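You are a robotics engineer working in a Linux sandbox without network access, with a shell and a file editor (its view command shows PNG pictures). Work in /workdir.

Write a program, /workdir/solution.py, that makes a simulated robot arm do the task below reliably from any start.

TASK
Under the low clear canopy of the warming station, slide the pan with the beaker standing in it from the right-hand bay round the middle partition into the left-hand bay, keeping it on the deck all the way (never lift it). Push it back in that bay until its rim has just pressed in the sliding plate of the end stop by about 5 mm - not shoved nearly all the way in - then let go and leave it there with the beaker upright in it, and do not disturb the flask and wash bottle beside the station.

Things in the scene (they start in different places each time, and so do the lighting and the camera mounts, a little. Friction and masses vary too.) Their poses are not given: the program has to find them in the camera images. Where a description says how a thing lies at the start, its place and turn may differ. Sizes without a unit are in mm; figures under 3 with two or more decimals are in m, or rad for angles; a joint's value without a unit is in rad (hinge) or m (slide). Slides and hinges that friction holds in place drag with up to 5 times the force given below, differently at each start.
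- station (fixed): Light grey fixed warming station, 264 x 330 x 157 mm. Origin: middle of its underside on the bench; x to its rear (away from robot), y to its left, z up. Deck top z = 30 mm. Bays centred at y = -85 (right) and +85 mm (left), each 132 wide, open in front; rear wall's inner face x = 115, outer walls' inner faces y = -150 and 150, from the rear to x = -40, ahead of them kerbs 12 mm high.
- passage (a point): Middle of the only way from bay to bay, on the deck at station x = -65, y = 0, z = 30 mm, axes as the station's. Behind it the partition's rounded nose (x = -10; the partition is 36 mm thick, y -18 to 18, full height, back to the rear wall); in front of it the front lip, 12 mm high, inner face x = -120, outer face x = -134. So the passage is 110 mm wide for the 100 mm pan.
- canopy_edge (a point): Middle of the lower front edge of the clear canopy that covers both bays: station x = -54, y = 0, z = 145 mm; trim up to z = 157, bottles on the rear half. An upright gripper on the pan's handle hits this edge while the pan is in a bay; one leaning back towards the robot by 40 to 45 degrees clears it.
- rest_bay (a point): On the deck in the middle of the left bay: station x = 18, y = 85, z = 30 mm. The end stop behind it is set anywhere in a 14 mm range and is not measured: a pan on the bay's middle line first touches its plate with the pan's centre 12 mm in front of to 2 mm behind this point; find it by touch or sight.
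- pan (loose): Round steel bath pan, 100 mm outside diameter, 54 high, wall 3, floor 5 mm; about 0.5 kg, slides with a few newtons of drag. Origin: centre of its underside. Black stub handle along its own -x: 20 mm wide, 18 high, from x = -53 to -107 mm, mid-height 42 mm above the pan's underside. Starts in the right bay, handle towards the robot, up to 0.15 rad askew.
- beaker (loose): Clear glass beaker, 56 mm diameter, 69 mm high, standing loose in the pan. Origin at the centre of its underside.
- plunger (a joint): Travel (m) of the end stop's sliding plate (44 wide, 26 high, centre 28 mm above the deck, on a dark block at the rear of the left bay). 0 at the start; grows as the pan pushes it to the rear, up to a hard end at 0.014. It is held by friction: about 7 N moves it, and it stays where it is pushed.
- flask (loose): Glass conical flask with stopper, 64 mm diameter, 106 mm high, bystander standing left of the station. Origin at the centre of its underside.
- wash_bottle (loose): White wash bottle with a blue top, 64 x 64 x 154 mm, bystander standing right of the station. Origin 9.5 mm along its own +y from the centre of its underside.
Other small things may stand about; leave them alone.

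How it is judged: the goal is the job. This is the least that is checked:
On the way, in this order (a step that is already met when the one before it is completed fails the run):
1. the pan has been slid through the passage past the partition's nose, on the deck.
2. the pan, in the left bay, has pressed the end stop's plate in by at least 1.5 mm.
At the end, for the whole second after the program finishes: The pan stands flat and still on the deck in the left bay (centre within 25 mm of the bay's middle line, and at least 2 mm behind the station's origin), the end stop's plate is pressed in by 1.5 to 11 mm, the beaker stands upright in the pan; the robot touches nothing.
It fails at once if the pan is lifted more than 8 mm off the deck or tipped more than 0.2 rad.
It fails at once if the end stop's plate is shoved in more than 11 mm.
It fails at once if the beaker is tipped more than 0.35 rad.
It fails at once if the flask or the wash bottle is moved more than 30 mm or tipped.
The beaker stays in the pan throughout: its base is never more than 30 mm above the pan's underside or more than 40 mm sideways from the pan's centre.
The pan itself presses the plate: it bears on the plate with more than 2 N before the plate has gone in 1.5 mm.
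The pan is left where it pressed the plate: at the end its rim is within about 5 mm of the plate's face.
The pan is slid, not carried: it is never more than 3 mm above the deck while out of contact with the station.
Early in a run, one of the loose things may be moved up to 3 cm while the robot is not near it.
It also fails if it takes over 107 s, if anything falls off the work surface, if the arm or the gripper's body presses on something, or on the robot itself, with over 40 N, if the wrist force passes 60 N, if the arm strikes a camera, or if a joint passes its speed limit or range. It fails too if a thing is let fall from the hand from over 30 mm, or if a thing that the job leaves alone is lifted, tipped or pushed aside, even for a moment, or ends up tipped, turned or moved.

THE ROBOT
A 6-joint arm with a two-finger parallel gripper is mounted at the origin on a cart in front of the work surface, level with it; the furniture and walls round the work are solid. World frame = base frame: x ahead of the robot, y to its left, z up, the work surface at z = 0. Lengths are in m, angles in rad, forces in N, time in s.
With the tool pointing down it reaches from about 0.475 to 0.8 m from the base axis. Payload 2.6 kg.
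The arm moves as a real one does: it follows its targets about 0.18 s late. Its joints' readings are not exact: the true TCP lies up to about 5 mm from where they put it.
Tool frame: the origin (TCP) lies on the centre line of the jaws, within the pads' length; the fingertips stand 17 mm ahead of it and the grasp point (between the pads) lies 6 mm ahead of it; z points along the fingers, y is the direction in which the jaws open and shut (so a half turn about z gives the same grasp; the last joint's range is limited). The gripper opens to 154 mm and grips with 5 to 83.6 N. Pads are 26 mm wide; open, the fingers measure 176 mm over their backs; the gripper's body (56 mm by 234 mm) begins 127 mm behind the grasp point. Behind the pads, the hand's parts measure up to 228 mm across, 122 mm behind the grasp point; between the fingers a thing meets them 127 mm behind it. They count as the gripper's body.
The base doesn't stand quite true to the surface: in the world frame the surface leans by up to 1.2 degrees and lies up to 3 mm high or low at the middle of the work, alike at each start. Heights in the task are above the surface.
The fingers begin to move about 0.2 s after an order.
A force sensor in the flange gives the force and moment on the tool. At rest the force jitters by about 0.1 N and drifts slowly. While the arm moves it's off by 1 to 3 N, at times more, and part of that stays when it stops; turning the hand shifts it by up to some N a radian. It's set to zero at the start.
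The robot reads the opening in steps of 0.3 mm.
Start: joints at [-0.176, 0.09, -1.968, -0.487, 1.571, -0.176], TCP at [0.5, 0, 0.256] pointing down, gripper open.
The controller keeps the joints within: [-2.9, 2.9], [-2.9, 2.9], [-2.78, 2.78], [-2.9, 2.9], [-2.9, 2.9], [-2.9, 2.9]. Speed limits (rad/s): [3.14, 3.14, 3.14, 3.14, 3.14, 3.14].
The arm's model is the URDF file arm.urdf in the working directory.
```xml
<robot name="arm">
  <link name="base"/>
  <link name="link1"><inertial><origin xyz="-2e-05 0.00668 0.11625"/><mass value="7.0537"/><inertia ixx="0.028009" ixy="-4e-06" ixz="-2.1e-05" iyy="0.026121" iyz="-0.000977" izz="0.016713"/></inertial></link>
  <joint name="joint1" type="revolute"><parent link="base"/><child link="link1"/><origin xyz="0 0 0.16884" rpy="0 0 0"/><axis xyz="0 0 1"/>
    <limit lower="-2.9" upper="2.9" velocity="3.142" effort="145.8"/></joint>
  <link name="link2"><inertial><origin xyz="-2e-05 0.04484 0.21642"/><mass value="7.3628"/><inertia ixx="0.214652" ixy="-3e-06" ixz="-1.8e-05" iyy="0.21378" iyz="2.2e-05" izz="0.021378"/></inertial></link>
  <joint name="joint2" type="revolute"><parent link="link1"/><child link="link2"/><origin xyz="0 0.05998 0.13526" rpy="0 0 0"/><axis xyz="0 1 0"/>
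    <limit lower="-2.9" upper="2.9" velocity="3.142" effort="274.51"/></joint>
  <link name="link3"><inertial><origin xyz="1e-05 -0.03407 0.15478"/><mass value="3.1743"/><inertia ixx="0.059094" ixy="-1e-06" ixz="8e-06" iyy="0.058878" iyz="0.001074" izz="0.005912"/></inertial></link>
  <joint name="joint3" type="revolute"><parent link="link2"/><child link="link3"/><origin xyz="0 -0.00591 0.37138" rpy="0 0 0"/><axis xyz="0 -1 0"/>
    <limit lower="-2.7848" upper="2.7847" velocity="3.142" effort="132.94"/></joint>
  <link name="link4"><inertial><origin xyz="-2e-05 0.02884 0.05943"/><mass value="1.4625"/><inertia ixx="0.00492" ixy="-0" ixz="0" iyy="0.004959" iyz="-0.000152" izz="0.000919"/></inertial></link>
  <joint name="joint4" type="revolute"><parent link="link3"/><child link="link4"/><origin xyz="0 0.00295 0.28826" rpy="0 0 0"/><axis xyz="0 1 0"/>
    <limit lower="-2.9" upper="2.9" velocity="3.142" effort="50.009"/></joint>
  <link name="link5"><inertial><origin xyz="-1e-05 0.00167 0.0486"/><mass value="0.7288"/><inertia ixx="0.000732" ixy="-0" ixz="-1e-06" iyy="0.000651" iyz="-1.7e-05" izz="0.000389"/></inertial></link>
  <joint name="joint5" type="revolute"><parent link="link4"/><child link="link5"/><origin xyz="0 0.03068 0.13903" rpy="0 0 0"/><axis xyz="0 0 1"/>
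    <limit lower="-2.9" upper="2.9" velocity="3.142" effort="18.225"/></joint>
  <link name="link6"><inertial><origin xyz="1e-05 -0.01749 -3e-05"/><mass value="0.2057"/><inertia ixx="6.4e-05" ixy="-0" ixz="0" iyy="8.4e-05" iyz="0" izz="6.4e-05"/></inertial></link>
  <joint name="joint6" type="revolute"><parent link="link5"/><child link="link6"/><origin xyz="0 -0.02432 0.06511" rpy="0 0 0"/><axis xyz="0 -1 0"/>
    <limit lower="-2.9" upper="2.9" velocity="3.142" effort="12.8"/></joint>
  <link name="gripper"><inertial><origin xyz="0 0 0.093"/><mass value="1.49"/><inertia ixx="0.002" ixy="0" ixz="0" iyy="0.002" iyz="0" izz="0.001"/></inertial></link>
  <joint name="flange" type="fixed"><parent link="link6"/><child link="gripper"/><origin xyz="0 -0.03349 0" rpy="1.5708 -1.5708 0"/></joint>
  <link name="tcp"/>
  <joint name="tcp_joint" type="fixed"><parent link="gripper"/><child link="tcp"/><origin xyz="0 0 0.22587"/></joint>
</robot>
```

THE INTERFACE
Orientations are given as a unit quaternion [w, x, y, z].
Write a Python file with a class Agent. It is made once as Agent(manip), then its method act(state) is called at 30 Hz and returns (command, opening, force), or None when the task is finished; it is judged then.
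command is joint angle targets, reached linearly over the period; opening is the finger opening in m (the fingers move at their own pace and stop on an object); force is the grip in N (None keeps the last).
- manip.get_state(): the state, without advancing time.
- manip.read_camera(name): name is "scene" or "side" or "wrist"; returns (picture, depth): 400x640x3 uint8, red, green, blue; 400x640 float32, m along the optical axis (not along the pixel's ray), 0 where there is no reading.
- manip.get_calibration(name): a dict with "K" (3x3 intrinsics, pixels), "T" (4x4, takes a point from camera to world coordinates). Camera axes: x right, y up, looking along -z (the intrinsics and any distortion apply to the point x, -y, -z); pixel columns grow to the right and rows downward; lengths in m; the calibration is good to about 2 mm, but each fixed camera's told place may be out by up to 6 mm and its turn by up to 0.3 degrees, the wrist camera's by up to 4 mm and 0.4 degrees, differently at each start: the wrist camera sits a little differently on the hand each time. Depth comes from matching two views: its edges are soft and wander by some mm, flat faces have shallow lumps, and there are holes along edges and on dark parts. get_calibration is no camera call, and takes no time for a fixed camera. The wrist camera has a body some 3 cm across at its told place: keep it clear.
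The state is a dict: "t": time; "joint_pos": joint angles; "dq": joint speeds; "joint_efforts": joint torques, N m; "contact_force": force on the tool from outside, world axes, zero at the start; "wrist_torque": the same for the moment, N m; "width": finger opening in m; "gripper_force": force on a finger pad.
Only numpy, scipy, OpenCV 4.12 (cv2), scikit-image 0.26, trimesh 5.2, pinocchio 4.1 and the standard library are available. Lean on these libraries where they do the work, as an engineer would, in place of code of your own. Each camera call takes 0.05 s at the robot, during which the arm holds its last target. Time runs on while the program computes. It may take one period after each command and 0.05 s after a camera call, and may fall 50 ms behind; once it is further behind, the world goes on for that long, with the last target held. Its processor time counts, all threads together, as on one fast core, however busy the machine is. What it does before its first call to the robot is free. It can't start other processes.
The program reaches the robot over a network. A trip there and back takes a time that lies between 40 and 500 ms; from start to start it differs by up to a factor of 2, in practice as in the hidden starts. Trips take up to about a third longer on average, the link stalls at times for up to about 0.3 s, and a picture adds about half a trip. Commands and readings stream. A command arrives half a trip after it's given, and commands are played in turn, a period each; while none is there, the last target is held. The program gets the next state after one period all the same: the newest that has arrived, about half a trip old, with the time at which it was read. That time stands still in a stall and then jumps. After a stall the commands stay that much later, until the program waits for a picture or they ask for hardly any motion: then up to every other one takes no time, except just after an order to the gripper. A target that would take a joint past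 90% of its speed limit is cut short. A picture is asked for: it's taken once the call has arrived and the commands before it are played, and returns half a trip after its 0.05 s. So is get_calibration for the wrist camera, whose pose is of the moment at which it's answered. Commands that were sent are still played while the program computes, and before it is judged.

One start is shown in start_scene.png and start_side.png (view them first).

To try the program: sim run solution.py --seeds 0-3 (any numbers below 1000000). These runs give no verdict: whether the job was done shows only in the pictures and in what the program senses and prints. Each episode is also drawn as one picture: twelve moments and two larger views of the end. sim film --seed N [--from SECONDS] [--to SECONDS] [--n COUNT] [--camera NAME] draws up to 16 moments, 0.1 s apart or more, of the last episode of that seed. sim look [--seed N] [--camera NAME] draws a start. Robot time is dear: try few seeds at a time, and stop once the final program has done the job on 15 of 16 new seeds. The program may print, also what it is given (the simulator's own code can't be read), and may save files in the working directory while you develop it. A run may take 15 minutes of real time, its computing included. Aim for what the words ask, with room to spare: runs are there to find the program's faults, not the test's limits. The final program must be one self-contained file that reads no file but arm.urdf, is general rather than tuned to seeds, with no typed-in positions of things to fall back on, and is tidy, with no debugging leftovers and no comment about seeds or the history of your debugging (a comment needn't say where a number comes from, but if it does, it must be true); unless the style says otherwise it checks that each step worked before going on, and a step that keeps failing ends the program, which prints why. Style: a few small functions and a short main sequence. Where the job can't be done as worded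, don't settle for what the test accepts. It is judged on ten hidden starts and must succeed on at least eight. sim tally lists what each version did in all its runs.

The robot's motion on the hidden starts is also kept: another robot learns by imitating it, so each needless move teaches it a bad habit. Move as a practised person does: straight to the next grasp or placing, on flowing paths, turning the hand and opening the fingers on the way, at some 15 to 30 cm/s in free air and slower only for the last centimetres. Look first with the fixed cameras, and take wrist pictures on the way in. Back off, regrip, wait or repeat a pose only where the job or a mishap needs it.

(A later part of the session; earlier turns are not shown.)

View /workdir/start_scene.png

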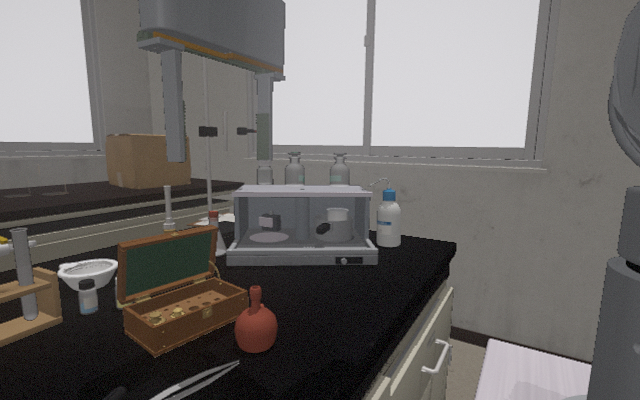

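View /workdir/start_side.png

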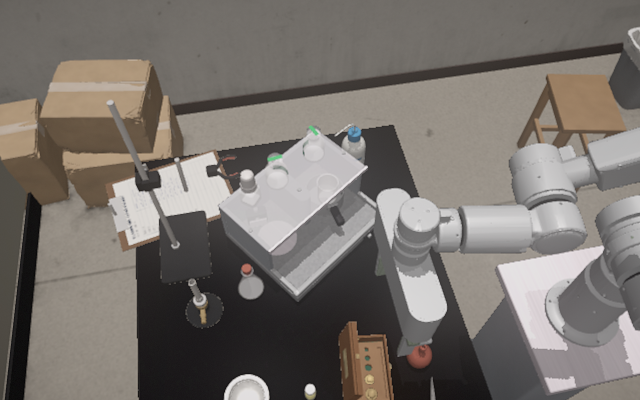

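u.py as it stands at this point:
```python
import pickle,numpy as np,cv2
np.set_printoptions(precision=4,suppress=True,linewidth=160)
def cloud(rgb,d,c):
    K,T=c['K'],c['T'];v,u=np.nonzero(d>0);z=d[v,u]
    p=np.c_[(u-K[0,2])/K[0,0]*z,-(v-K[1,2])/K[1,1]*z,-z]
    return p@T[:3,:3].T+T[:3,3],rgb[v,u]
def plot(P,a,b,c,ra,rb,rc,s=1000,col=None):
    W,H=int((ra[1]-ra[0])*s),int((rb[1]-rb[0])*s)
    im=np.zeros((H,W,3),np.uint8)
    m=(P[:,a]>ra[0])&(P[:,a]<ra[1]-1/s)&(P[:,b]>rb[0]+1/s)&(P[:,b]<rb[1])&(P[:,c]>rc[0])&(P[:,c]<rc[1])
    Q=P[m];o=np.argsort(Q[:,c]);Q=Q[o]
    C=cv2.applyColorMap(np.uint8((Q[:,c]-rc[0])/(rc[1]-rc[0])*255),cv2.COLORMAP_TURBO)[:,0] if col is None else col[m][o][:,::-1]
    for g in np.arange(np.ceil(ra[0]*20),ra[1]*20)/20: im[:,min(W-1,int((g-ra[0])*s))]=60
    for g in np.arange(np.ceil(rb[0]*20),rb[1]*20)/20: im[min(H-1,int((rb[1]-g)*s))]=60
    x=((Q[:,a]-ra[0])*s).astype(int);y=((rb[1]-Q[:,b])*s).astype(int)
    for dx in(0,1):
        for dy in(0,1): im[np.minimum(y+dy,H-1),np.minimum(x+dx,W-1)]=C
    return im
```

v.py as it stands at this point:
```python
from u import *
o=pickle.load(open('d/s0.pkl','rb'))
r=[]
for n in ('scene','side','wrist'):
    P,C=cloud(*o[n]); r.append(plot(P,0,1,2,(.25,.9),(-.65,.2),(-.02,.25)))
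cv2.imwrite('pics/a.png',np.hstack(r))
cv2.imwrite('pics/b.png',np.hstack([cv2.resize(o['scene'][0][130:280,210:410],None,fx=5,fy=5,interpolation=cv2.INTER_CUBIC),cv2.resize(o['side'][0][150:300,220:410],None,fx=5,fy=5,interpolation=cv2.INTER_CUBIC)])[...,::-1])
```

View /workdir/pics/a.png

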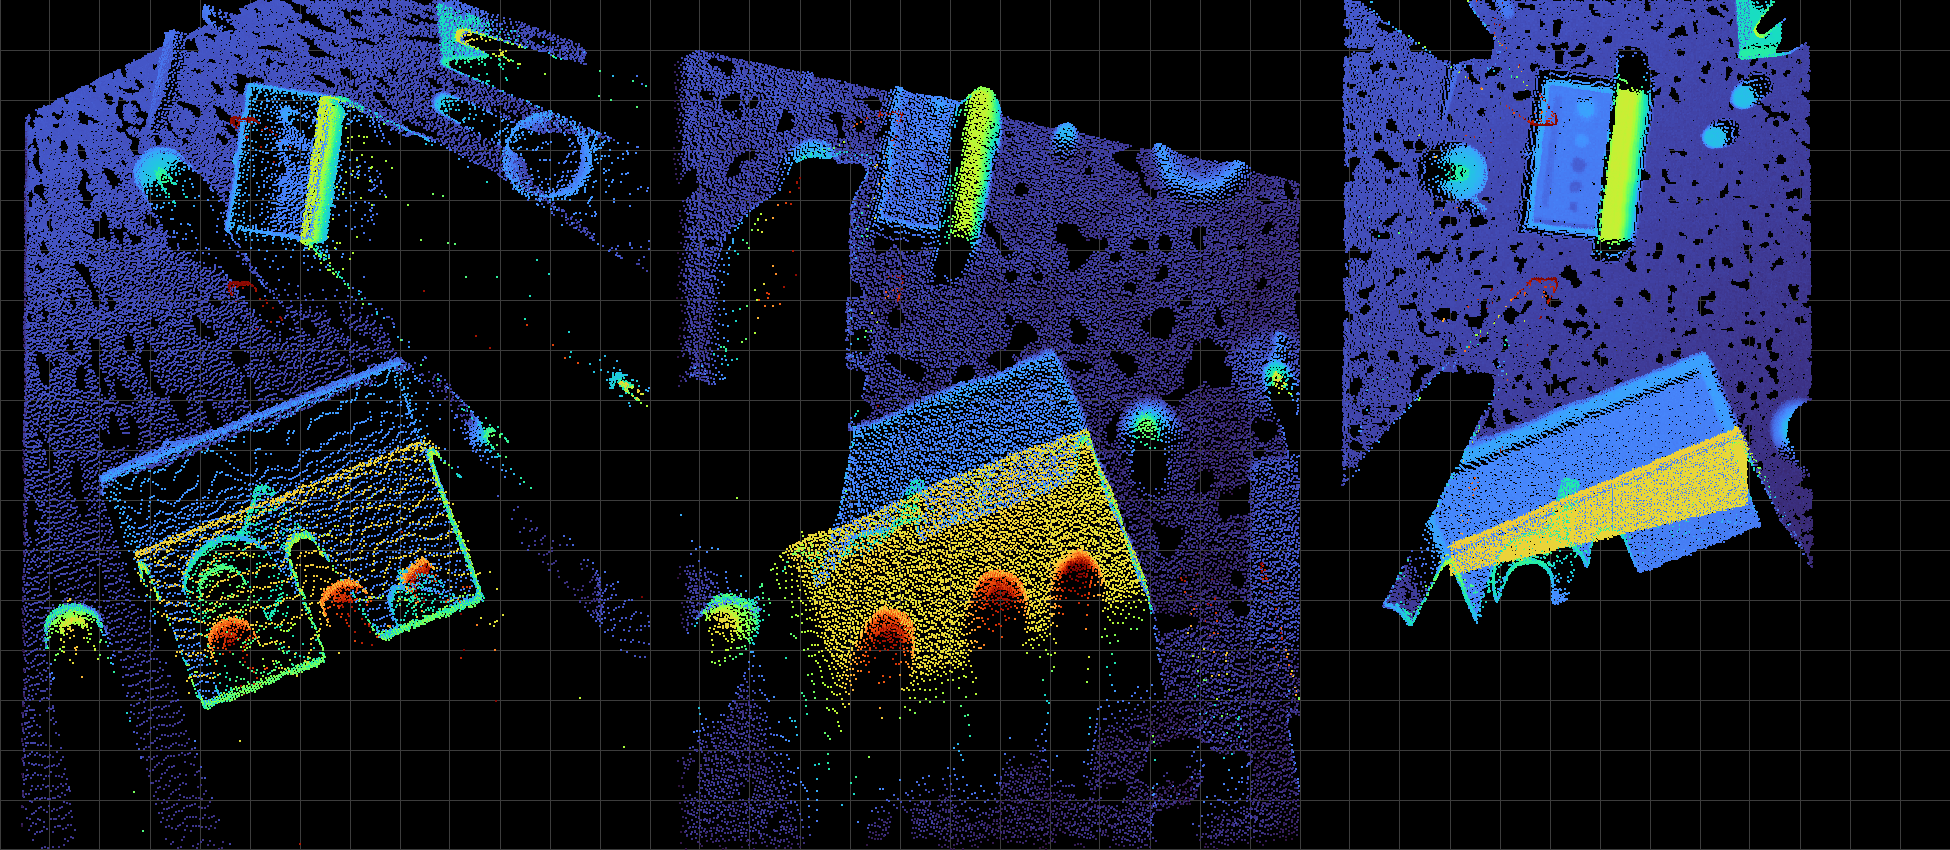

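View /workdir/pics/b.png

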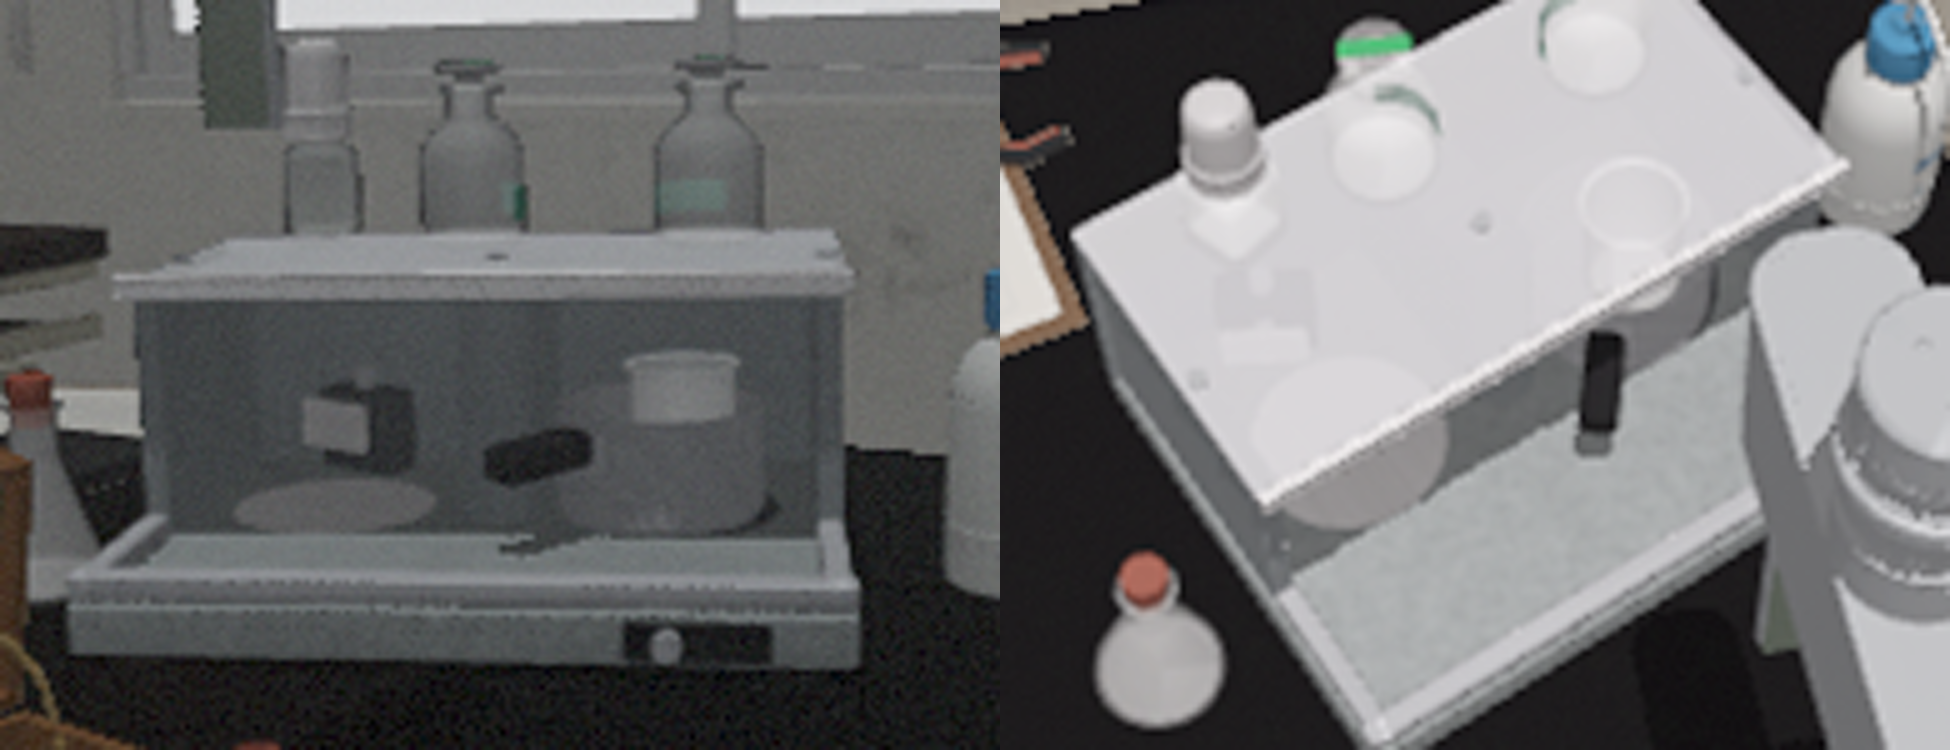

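```bash
cd /workdir; cat > per.py <<'E'
import cv2, numpy as np, pinocchio as pin
from scipy.optimize import least_squares
from scipy.spatial.transform import Rotation
def pose(xyz=(0,0,0), rotvec=(0,0,0)):
    T=np.eye(4); T[:3,:3]=Rotation.from_rotvec(rotvec).as_matrix(); T[:3,3]=xyz; return T
def local(T,p): return (p-T[:3,3])@T[:3,:3]
def box(p,lo,hi):
    d=np.maximum(np.array(lo)[:,None]-p,p-np.array(hi)[:,None])
    return np.sqrt((np.maximum(d,0)**2).sum(0))+np.minimum(d.max(0),0)
BOXES=[((-.134,-.165,-.05),(.130,.165,.030)),((-.134,-.165,0),(-.120,.165,.042)),((-.134,.150,0),(0,.164,.042)),
((-.040,.150,0),(.130,.164,.150)),((.115,-.165,0),(.130,.165,.150)),((-.054,-.165,.145),(.130,.165,.152))]
def station_distance(P):
    p=np.array([P[:,0],np.abs(P[:,1]),P[:,2]])
    part=np.maximum(np.hypot(p[0]-np.clip(p[0],.008,.11),p[1])-.018,p[2]-.15)
    return np.min([part]+[box(p,*b) for b in BOXES],axis=0)
def bench(P):
    p=P[(np.abs(P[:,2])<.02)&(np.hypot(P[:,0],P[:,1])>.35)&(np.hypot(P[:,0],P[:,1])<1)][::20]
    a,b,c=least_squares(lambda v:p[:,:2]@v[:2]+v[2]-p[:,2],np.zeros(3),loss='cauchy',f_scale=.002).x
    return pose((0,0,c),(b,-a,0))
def coarse(P):
    B=bench(P); p=local(B,P)
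    p=p[(np.abs(p[:,2]-.152)<.01)&(np.abs(p[:,:2]).max(1)<1)]
    cell=((p[:,:2]+1)/.008).astype(int); g=np.zeros((250,250),np.uint8); g[cell[:,0],cell[:,1]]=1
    g=cv2.morphologyEx(g,cv2.MORPH_OPEN,np.ones((3,3)))
    _,lab,st,_=cv2.connectedComponentsWithStats(g)
    top=p[lab[cell[:,0],cell[:,1]]==1+st[1:,4].argmax(),:2]
    c,(w,h),a=cv2.minAreaRect(np.float32(top)); yaw=np.radians(a)+(np.pi/2 if w>h else 0)
    if np.dot(c,(np.cos(yaw),np.sin(yaw)))<0: yaw-=np.pi
    print('rect',w,h)
    return B@pose((*c,0),(0,0,yaw))@pose((-.038,0,0))
def refine(S,P,bands=(.02,.006)):
    for band in bands:
        p=local(S,P); p=p[(np.abs(p[:,0])<.16)&(np.abs(p[:,1])<.19)&(p[:,2]>.012)&(p[:,2]<.165)]
        p=p[::max(1,len(p)//3000)]; p=p[np.abs(station_distance(p))<band]
        r=least_squares(lambda v:station_distance(local(pose(v[:3],v[3:]),p)),np.zeros(6),loss='soft_l1',f_scale=band/6,x_scale=[1,1,1,8,8,8],max_nfev=12,ftol=1e-4)
        S=S@pose(r.x[:3],r.x[3:])
    return S,np.median(np.abs(r.fun)),len(p)
E
cat > v.py <<'E'
from u import *; from per import *; import time
rows=[]
for i in range(6):
    o=pickle.load(open(f'd/s{i}.pkl','rb'))
    P={n:cloud(*o[n])[0] for n in ('scene','side','wrist')}
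    S=coarse(P['side']); f=lambda S:np.r_[S[:3,3],Rotation.from_matrix(S[:3,:3]).as_euler('XYZ',degrees=True)]
    print(i,'coarse',f(S))
    r=[]
    for n in P:
        t=time.time();S2,e,k=refine(S,P[n]);print('  ',n,f(S2),'%.4f %d %.2fs'%(e,k,time.time()-t),f(bench(P[n]))[2:5])
        if n=='scene': np.save(f'd/S{i}.npy',S2); rows.append(plot(local(S2,P[n]),0,1,2,(-.3,.15),(-.3,.3),(0.035,.14),1400))
    w=P['wrist'];w=w[(abs(w[:,0]-.57)<.04)&(abs(w[:,1]-.03)<.09)&(w[:,2]<.2)];print('lid',np.percentile(w[:,2],99))
cv2.imwrite('pics/a.png',np.vstack([np.hstack(rows[:3]),np.hstack(rows[3:])]))
m=pin.buildModelFromUrdf('arm.urdf');d=m.createData();F=m.getFrameId('tcp')
def fk(q): pin.framesForwardKinematics(m,d,q);return d.oMf[F].homogeneous.copy()
q0=o['st']['joint_pos'];print(fk(q0));print(np.linalg.inv(fk(q0))@o['wrist'][2]['T'])
def ik(T,q):
    for _ in range(100):
        e=pin.log6(np.linalg.inv(fk(q))@T).vector;J=pin.computeFrameJacobian(m,d,q,F);dq=np.linalg.solve(J.T@J+1e-6*np.eye(6),J.T@e);q=q+dq*min(1,.1/abs(dq).max())
    return q
for i in range(6):
    S=np.load(f'd/S{i}.npy');q=q0
    for x,y in((18,-85),(-65,-50),(-65,50),(20,85)):
        T=S@pose((x/1e3-.085,y/1e3,.072),(0,np.pi-np.radians(40),0))
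        if fk(q0)[0,0]>0:T=T@pose(rotvec=(0,0,np.pi))
        q=ik(T,q);print(i,x,y,q,d.oMi[4].translation)
E
python3 v.py
```

View /workdir/pics/a.png

```text
rect 0.3280385136604309 0.18576093018054962
0 coarse [  0.5507  -0.333   -0.0056   0.6081   0.776  -68.6634]
   scene [  0.5451  -0.3306  -0.0028  -0.2923   0.5351 -68.7451] 0.0014 2791 0.10s [0.0086 0.8506 0.7056]
   side [  0.5479  -0.3354  -0.0039  -0.9377   0.3722 -69.1572] 0.0018 2999 0.24s [0.0054 0.6081 0.776 ]
   wrist [  0.5535  -0.3375  -0.006    0.7067   0.8954 -67.6664] 0.0007 2845 0.15s [0.0087 0.9921 1.0009]
lid 0.13214850597126432
rect 0.3357361853122711 0.18350133299827576
1 coarse [  0.5671  -0.3525  -0.0018   0.4459   0.5913 -56.036 ]
   scene [  0.5717  -0.3549  -0.0072   0.6176   0.5856 -55.8007] 0.0013 3013 0.09s [0.0008 0.7891 0.3886]
   side [  0.5657  -0.3546  -0.0003  -0.776   -0.3675 -55.9963] 0.0018 3005 0.12s [0.0068 0.4459 0.5913]
   wrist [  0.5681  -0.3463  -0.0041   0.6132   0.8813 -54.9946] 0.0007 2884 0.05s [0.0101 0.7617 1.0036]
lid 0.13271477722152453
rect 0.33063268661499023 0.18630090355873108
2 coarse [  0.5929  -0.335   -0.011    0.6825   0.2507 -67.0013]
   scene [  0.5811  -0.3362  -0.0088   0.9465   0.4378 -67.3166] 0.0011 3071 0.06s [0.0003 0.8533 0.3825]
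   side [  0.591   -0.3369  -0.0094  -0.7214   0.0798 -67.0922] 0.0018 3085 0.09s [-0.0044  0.6825  0.2507]
   wrist [  0.5809  -0.3394  -0.004    0.3495   0.8806 -67.0212] 0.0007 2743 0.07s [0.0079 0.5205 0.9189]
lid 0.13115340417261392
rect 0.33522307872772217 0.18706241250038147
3 coarse [  0.5336  -0.3301  -0.0003   0.2706   0.4615 -60.9957]
   scene [  0.5354  -0.324    0.0001   0.356    0.2529 -60.7289] 0.0012 2616 0.06s [0.0057 0.4346 0.3811]
   side [  0.5332  -0.3297   0.0017  -0.9995   0.1464 -60.813 ] 0.0016 2889 0.09s [0.0055 0.2706 0.4615]
   wrist [  0.5342  -0.325   -0.0046   0.4552   0.7874 -60.117 ] 0.0007 2955 0.06s [0.0087 0.8584 1.0256]
lid 0.1318859654994195
rect 0.33446526527404785 0.18116611242294312
4 coarse [  0.5707  -0.3465  -0.0043   0.6275   0.6276 -67.3346]
   scene [  0.5748  -0.3466  -0.0001   0.7249   0.8957 -67.4892] 0.0012 2985 0.06s [0.0089 0.5716 0.5976]
   side [  0.5717  -0.3464  -0.0044  -0.3933   0.3557 -68.0191] 0.0017 2998 0.10s [0.0057 0.6275 0.6276]
   wrist [  0.5769  -0.3445  -0.0099   0.5112   0.9779 -66.6862] 0.0008 2951 0.05s [0.0041 0.7364 1.0243]
lid 0.1270258480526201
rect 0.3339330852031708 0.1840033382177353
5 coarse [  0.5687  -0.2828  -0.0066   0.63     0.4321 -64.9144]
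   scene [  0.5766  -0.2795   0.0002   0.7148   0.3625 -64.6845] 0.0011 3230 0.08s [0.0076 0.5394 0.5528]
   side [  0.5686  -0.2823  -0.005   -0.59     0.0061 -64.8504] 0.0017 3129 0.13s [0.0008 0.63   0.4321]
   wrist [  0.5735  -0.281   -0.0064   0.1934   0.782  -64.183 ] 0.0007 2847 0.11s [0.0048 0.6616 0.9073]
lid 0.12865055920605084
[[ 0.9999  0.0002 -0.0162  0.4953]
 [ 0.0003 -1.      0.003   0.001 ]
 [-0.0161 -0.003  -0.9999  0.2492]
 [ 0.      0.      0.      1.    ]]
[[-0.0003  0.979   0.204   0.0681]
 [ 1.      0.0002  0.0002 -0.0123]
 [ 0.0001  0.204  -0.979  -0.2051]
 [ 0.      0.      0.      1.    ]]
0 18 -85 [-0.5468  1.2195 -2.3881 -2.6215  1.1619  0.5246] [ 0.2169 -0.0653  0.1744]
0 -65 -50 [-0.3295  1.217  -2.4965 -2.6334  1.0501  0.7333] [ 0.2005 -0.0083  0.1904]
0 -65 50 [-0.1888  1.0509 -2.2423 -2.1351  0.9886  0.8819] [0.2845 0.0037 0.2037]
0 20 85 [-0.2881  1.0771 -1.9763 -1.9518  1.031   0.7758] [ 0.3541 -0.0455  0.193 ]
1 18 -85 [-0.7142  1.2295 -2.283  -2.6081  1.4061  0.2017] [ 0.2228 -0.1177  0.1597]
1 -65 -50 [-0.5542  1.3146 -2.4574 -2.8402  1.3088  0.3317] [ 0.191  -0.0512  0.1654]
1 -65 50 [-0.3318  1.1681 -2.2875 -2.4617  1.1814  0.5243] [ 0.2574 -0.0284  0.1755]
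1 20 85 [-0.3765  1.1379 -1.994  -2.1529  1.2061  0.4842] [ 0.3371 -0.072   0.1716]
2 18 -85 [-0.542   1.1738 -2.2823 -2.4628  1.1893  0.518 ] [ 0.2464 -0.0818  0.1736]
2 -65 -50 [-0.3448  1.1599 -2.398  -2.4862  1.0879  0.7044] [ 0.23   -0.022   0.1888]
2 -65 50 [-0.206   1.0481 -2.1408 -2.047   1.0257  0.847 ] [ 0.3133 -0.0072  0.2016]
2 20 85 [-0.2944  1.0935 -1.8602 -1.858   1.0643  0.7551] [ 0.3838 -0.0568  0.1915]
3 18 -85 [-0.6525  1.2825 -2.4353 -2.7958  1.315   0.3207] [ 0.1927 -0.0755  0.168 ]
3 -65 -50 [-0.4447  1.3756 -2.578  -2.9761  1.1938  0.4984] [ 0.1646 -0.0153  0.1778]
3 -65 50 [-0.2389  1.1387 -2.3814 -2.4617  1.0854  0.6912] [0.2377 0.0008 0.1918]
3 20 85 [-0.3172  1.0993 -2.1064 -2.1813  1.1249  0.6155] [ 0.3146 -0.0433  0.1851]
4 18 -85 [-0.5637  1.1435 -2.296  -2.4493  1.1933  0.4966] [ 0.2447 -0.0872  0.1824]
4 -65 -50 [-0.3678  1.1321 -2.4154 -2.4805  1.0919  0.6811] [ 0.228  -0.0267  0.197 ]
4 -65 50 [-0.2251  1.0243 -2.1576 -2.0432  1.0274  0.8271] [ 0.3107 -0.0126  0.2091]
4 20 85 [-0.3115  1.0719 -1.8745 -1.8528  1.0654  0.7373] [ 0.3811 -0.0628  0.199 ]
5 18 -85 [-0.4515  1.1787 -2.3887 -2.5625  1.1632  0.5573] [ 0.2265 -0.0465  0.1835]
5 -65 -50 [-0.2365  1.1594 -2.4931 -2.5545  1.0561  0.7656] [0.2073 0.0087 0.2012]
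5 -65 50 [-0.1023  1.0099 -2.2273 -2.0656  0.9993  0.9077] [0.2913 0.0274 0.2147]
5 20 85 [-0.2023  1.0498 -1.9614 -1.8955  1.0408  0.801 ] [ 0.3637 -0.0164  0.2031]
```

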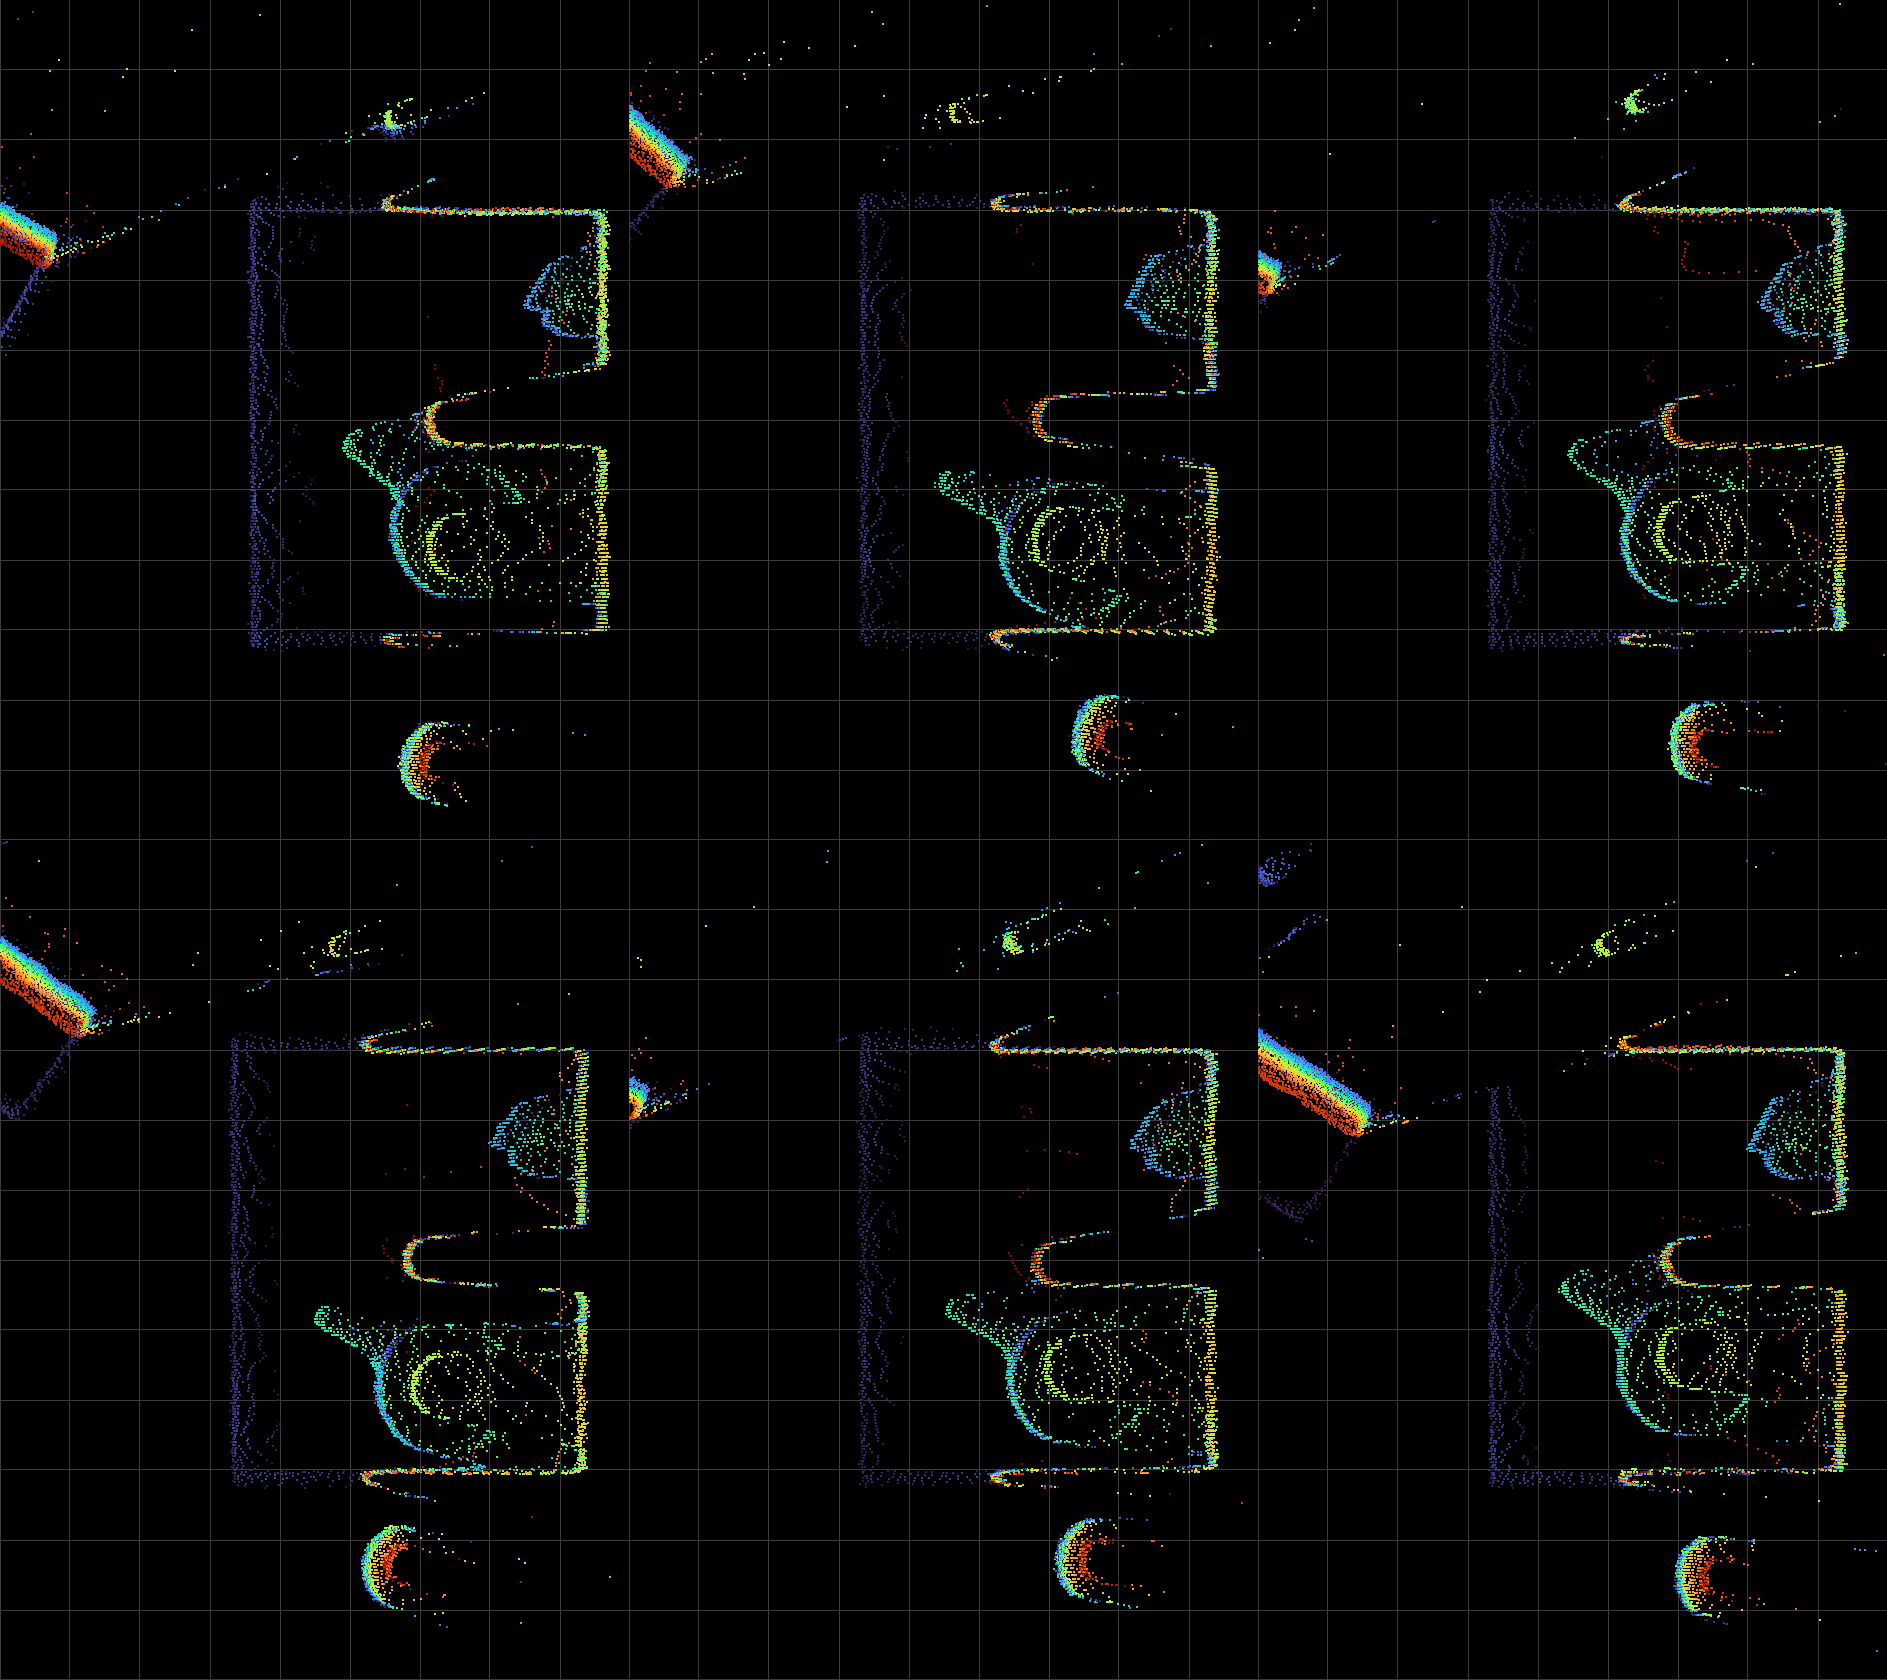

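```bash
cd /workdir; (cat u.py per.py; cat <<'E'
import time
m=pin.buildModelFromUrdf('/workdir/arm.urdf');d=m.createData();F=m.getFrameId('tcp')
def fk(q): pin.framesForwardKinematics(m,d,q);return d.oMf[F].homogeneous.copy()
def ik(T,q):
    for _ in range(4):
        e=pin.log6(np.linalg.inv(fk(q))@T).vector;J=pin.computeFrameJacobian(m,d,q,F);q=q+np.linalg.solve(J.T@J+1e-6*np.eye(6),J.T@e)
    return q
class Agent:
    def __init__(s,m): s.m=m; s.g=s.run(); s.log=[]
    def act(s,st):
        s.st=st; c=next(s.g,None); s.log.append((st,c)); return c
    def run(s):
        o={}
        for n in('side','scene'): o[n]=(*s.m.read_camera(n),s.m.get_calibration(n))
        o['cal0']=s.m.get_calibration('wrist');o['st0']=s.m.get_state()
        S=refine(coarse(cloud(*o['side'])[0]),cloud(*o['scene'])[0])[0];o['S']=S
        q=np.array([-0.176, 0.09, -1.968, -0.487, 1.571, -0.176]);A=fk(q)
        B=S@pose((-.05,-.035,.075),(0,0,-.42))@pose((-.08,0,.04),(0,np.pi-np.radians(42),0))
        w=pin.log3(A[:3,:3].T@B[:3,:3])
        for u in np.r_[np.linspace(0,1,50),np.ones(45)]:
            u=u*u*(3-2*u);T=A@pose(rotvec=w*u);T[:3,3]=A[:3,3]*(1-u)+B[:3,3]*u;q=ik(T,q)
            yield q,.044,10
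        o['wrist']=(*s.m.read_camera('wrist'),s.m.get_calibration('wrist'));o['st']=s.m.get_state();o['log']=s.log
        o['scene2']=(*s.m.read_camera('scene'),s.m.get_calibration('scene'))
        pickle.dump(o,open('/workdir/d/c_%d.pkl'%time.time_ns(),'wb'))
E
) > cap2.py
for i in 0 1 3 5; do sim run cap2.py --seeds $i; mv d/c_*.pkl d/w$i.pkl; done; ls pics
cat > v.py <<'E'
from cap2 import *
r=[]
for i in (0,1,3,5):
    o=pickle.load(open(f'd/w{i}.pkl','rb'))
    print(i,(np.linalg.inv(fk(o['st0']['joint_pos']))@o['cal0']['T'])[:3].ravel(),'\n ',(np.linalg.inv(fk(o['st']['joint_pos']))@o['wrist'][2]['T'])[:3].ravel())
    P,C=cloud(*o['wrist']);S,e,k=refine(o['S'],P);print(e,k,(np.linalg.inv(o['S'])@S)[:3,3],Rotation.from_matrix(S[:3,:3]).as_euler('XYZ',degrees=True))
    r.append(np.hstack([o['wrist'][0][...,::-1],o['scene2'][0][...,::-1],plot(local(S,P),1,0,2,(-.2,.2),(-.15,.1001),(0.02,.1),1600)[:400]]))
    if i==0:
        for st,c in o['log'][::4]: print('%.2f'%st['t'],(st['joint_pos']-c[0]),(fk(st['joint_pos'])-fk(c[0]))[:3,3],st['contact_force'].round(1),round(st['width'],4))
cv2.imwrite('pics/a.png',np.vstack(r))
E
python3 v.py
```

View /workdir/pics/a.png

```text
seed 0: ran (7.64 s, 0.1 s of it while the program computed)
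  peaks (forces smoothed over 0.04 s; joint_speed as a share of its limit): {'wrist_N': 2.92, 'joint_speed': 0.49}
  printed:
    rect 0.3310351073741913 0.183233842253685
seed 0 drawn, picture: /workdir/pics/film_7_0.png
1 run
seed 1: ran (7.35 s, 0.1 s of it while the program computed)
  peaks (forces smoothed over 0.04 s; joint_speed as a share of its limit): {'wrist_N': 2.7, 'joint_speed': 0.65}
  printed:
    rect 0.3337365388870239 0.18169361352920532
seed 1 drawn, picture: /workdir/pics/film_8_1.png
1 run
seed 3: ran (8.7 s, 0.07 s of it while the program computed)
  peaks (forces smoothed over 0.04 s; joint_speed as a share of its limit): {'wrist_N': 3.17, 'joint_speed': 0.63}
  printed:
    rect 0.3317283093929291 0.1848689466714859
seed 3 drawn, picture: /workdir/pics/film_9_3.png
1 run
seed 5: ran (9.1 s, 0.1 s of it while the program computed)
  peaks (forces smoothed over 0.04 s; joint_speed as a share of its limit): {'wrist_N': 2.7, 'joint_speed': 0.45}
  printed:
    rect 0.33418744802474976 0.1849507987499237
seed 5 drawn, picture: /workdir/pics/film_10_5.png
1 run
a.png
b.png
c.png
film_10_5.png
film_7_0.png
film_8_1.png
film_9_3.png
0 [-0.0001  0.9794  0.2022  0.0682  1.      0.0002 -0.0001 -0.0123 -0.0002  0.2022 -0.9794 -0.2059] 
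  [-0.0001  0.9793  0.2022  0.0682  1.      0.0002 -0.0001 -0.0123 -0.0001  0.2022 -0.9793 -0.2059]
0.0007530355909173211 2306 [-0.0035 -0.0063  0.0006] [  0.2502   1.3171 -68.3712]
0.00 [-0.0001  0.0037 -0.0068  0.0057 -0.0001 -0.0003] [-0.0046  0.0008 -0.0061] [0. 0. 0.] 0.1543
1.53 [ 0.0009 -0.0052 -0.0148 -0.0005  0.0122  0.0281] [-0.0052  0.0049 -0.0041] [-0.5  0.1 -1.6] 0.1543
1.62 [ 0.0031 -0.0313 -0.0325 -0.0155  0.0478  0.1057] [-0.0051  0.0162  0.0035] [-0.4 -0.  -1.5] 0.1543
1.73 [ 0.0047 -0.0701 -0.0523 -0.0262  0.1049  0.2201] [-0.0051  0.0334  0.0147] [-0.5  0.4 -1.9] 0.1543
1.94 [ 0.0047 -0.1173 -0.0638 -0.019   0.1806  0.3581] [-0.005   0.055   0.0291] [ 0.1  0.5 -2. ] 0.1525
2.06 [ 0.0035 -0.1645 -0.0501  0.0195  0.2587  0.4889] [-0.0026  0.0758  0.0464] [-1.1  0.4 -1.3] 0.1293
2.20 [ 0.0024 -0.1952 -0.0034  0.1119  0.3218  0.5873] [-0.0017  0.0919  0.0574] [-3.5  1.1 -2. ] 0.0946
2.30 [ 0.0037 -0.2292  0.0616  0.2466  0.3812  0.6937] [-0.0015  0.1073  0.0671] [-2.9  2.1 -1.5] 0.0696
2.42 [ 0.0087 -0.2595  0.1405  0.4214  0.4074  0.7646] [-0.0019  0.1143  0.0712] [-3.3  0.5 -2.4] 0.0467
2.54 [ 0.0179 -0.3003  0.208   0.6133  0.4096  0.8245] [-0.0036  0.117   0.0712] [-7.2  0.2 -4.2] 0.0441
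2.71 [ 0.0298 -0.3252  0.2444  0.7396  0.3461  0.7894] [0.0018 0.1023 0.0667] [-6.  -0.2 -3.9] 0.0441
2.81 [ 0.0409 -0.3599  0.2421  0.8259  0.3052  0.787 ] [0.0015 0.096  0.0611] [-7.6 -2.  -4.4] 0.0441
2.99 [ 0.0439 -0.3078  0.1733  0.6939  0.1936  0.594 ] [0.003  0.0683 0.0415] [-9.4 -4.7 -3.7] 0.0441
3.08 [ 0.0396 -0.2598  0.134   0.5779  0.1456  0.4789] [0.0034 0.0542 0.0316] [-9.7 -3.  -3. ] 0.0441
3.20 [ 0.03   -0.1779  0.0802  0.3885  0.0859  0.3101] [0.0037 0.0348 0.0182] [-11.1  -5.9  -3.8] 0.0441
3.38 [ 0.0153 -0.0694  0.0299  0.1568  0.0324  0.119 ] [0.003  0.0148 0.004 ] [-11.3  -7.2  -3.6] 0.0441
3.53 [ 0.0077 -0.0159  0.0119  0.049   0.0125  0.0329] [ 0.0022  0.0065 -0.0018] [-10.9  -6.3  -3.6] 0.0441
3.67 [ 0.005  -0.0027  0.0063  0.0155  0.0054  0.0082] [ 0.0021  0.0034 -0.0014] [-11.5  -6.9  -3.1] 0.0441
3.73 [ 0.0038 -0.0016  0.0047  0.0094  0.0036  0.0046] [ 0.0018  0.0025 -0.0007] [-10.9  -7.   -3.5] 0.0441
3.91 [ 0.0015 -0.0007  0.0018  0.0027  0.0014  0.0008] [ 0.0009  0.0009 -0.    ] [-10.8  -7.2  -3.1] 0.0441
4.07 [ 0.0004 -0.0003  0.0008  0.0011  0.0007  0.0002] [0.0004 0.0003 0.    ] [-11.4  -6.5  -2.3] 0.0441
4.17 [ 0.0001 -0.0002  0.0004  0.0006  0.0004  0.0001] [0.0002 0.0001 0.    ] [-11.1  -6.6  -2.7] 0.0441
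4.33 [-0.     -0.0001  0.0002  0.0003  0.0002  0.    ] [ 0.0001  0.     -0.    ] [-11.   -6.7  -2.9] 0.0441
4.42 [-0.     -0.      0.0001  0.0002  0.0001  0.    ] [ 0.  0. -0.] [-11.   -6.7  -3. ] 0.0441
1 [-0.0001  0.9793  0.2022  0.0682  1.      0.0002 -0.0001 -0.0123 -0.0001  0.2022 -0.9793 -0.2059] 
  [-0.0001  0.9793  0.2022  0.0682  1.      0.0001 -0.0001 -0.0123 -0.0001  0.2022 -0.9793 -0.2059]
0.000472486892067827 2666 [-0.0081 -0.002   0.0049] [  0.4453   1.1397 -55.2431]
3 [-0.0001  0.9793  0.2022  0.0682  1.      0.0002 -0.0001 -0.0123 -0.0001  0.2022 -0.9793 -0.2059] 
  [-0.0001  0.9793  0.2022  0.0682  1.      0.0002 -0.0001 -0.0123 -0.0001  0.2022 -0.9793 -0.2059]
0.0005561131967900639 2695 [-0.0022 -0.0006 -0.0034] [  0.5226   1.212  -60.4486]
5 [-0.0001  0.9793  0.2022  0.0682  1.      0.0002 -0.0001 -0.0123 -0.0001  0.2022 -0.9793 -0.2059] 
  [-0.0001  0.9793  0.2022  0.0682  1.      0.0001 -0.0001 -0.0124 -0.0001  0.2022 -0.9793 -0.2059]
0.0005506628207704832 2689 [-0.0046 -0.0027 -0.0076] [  0.6156   0.9884 -64.5929]
```

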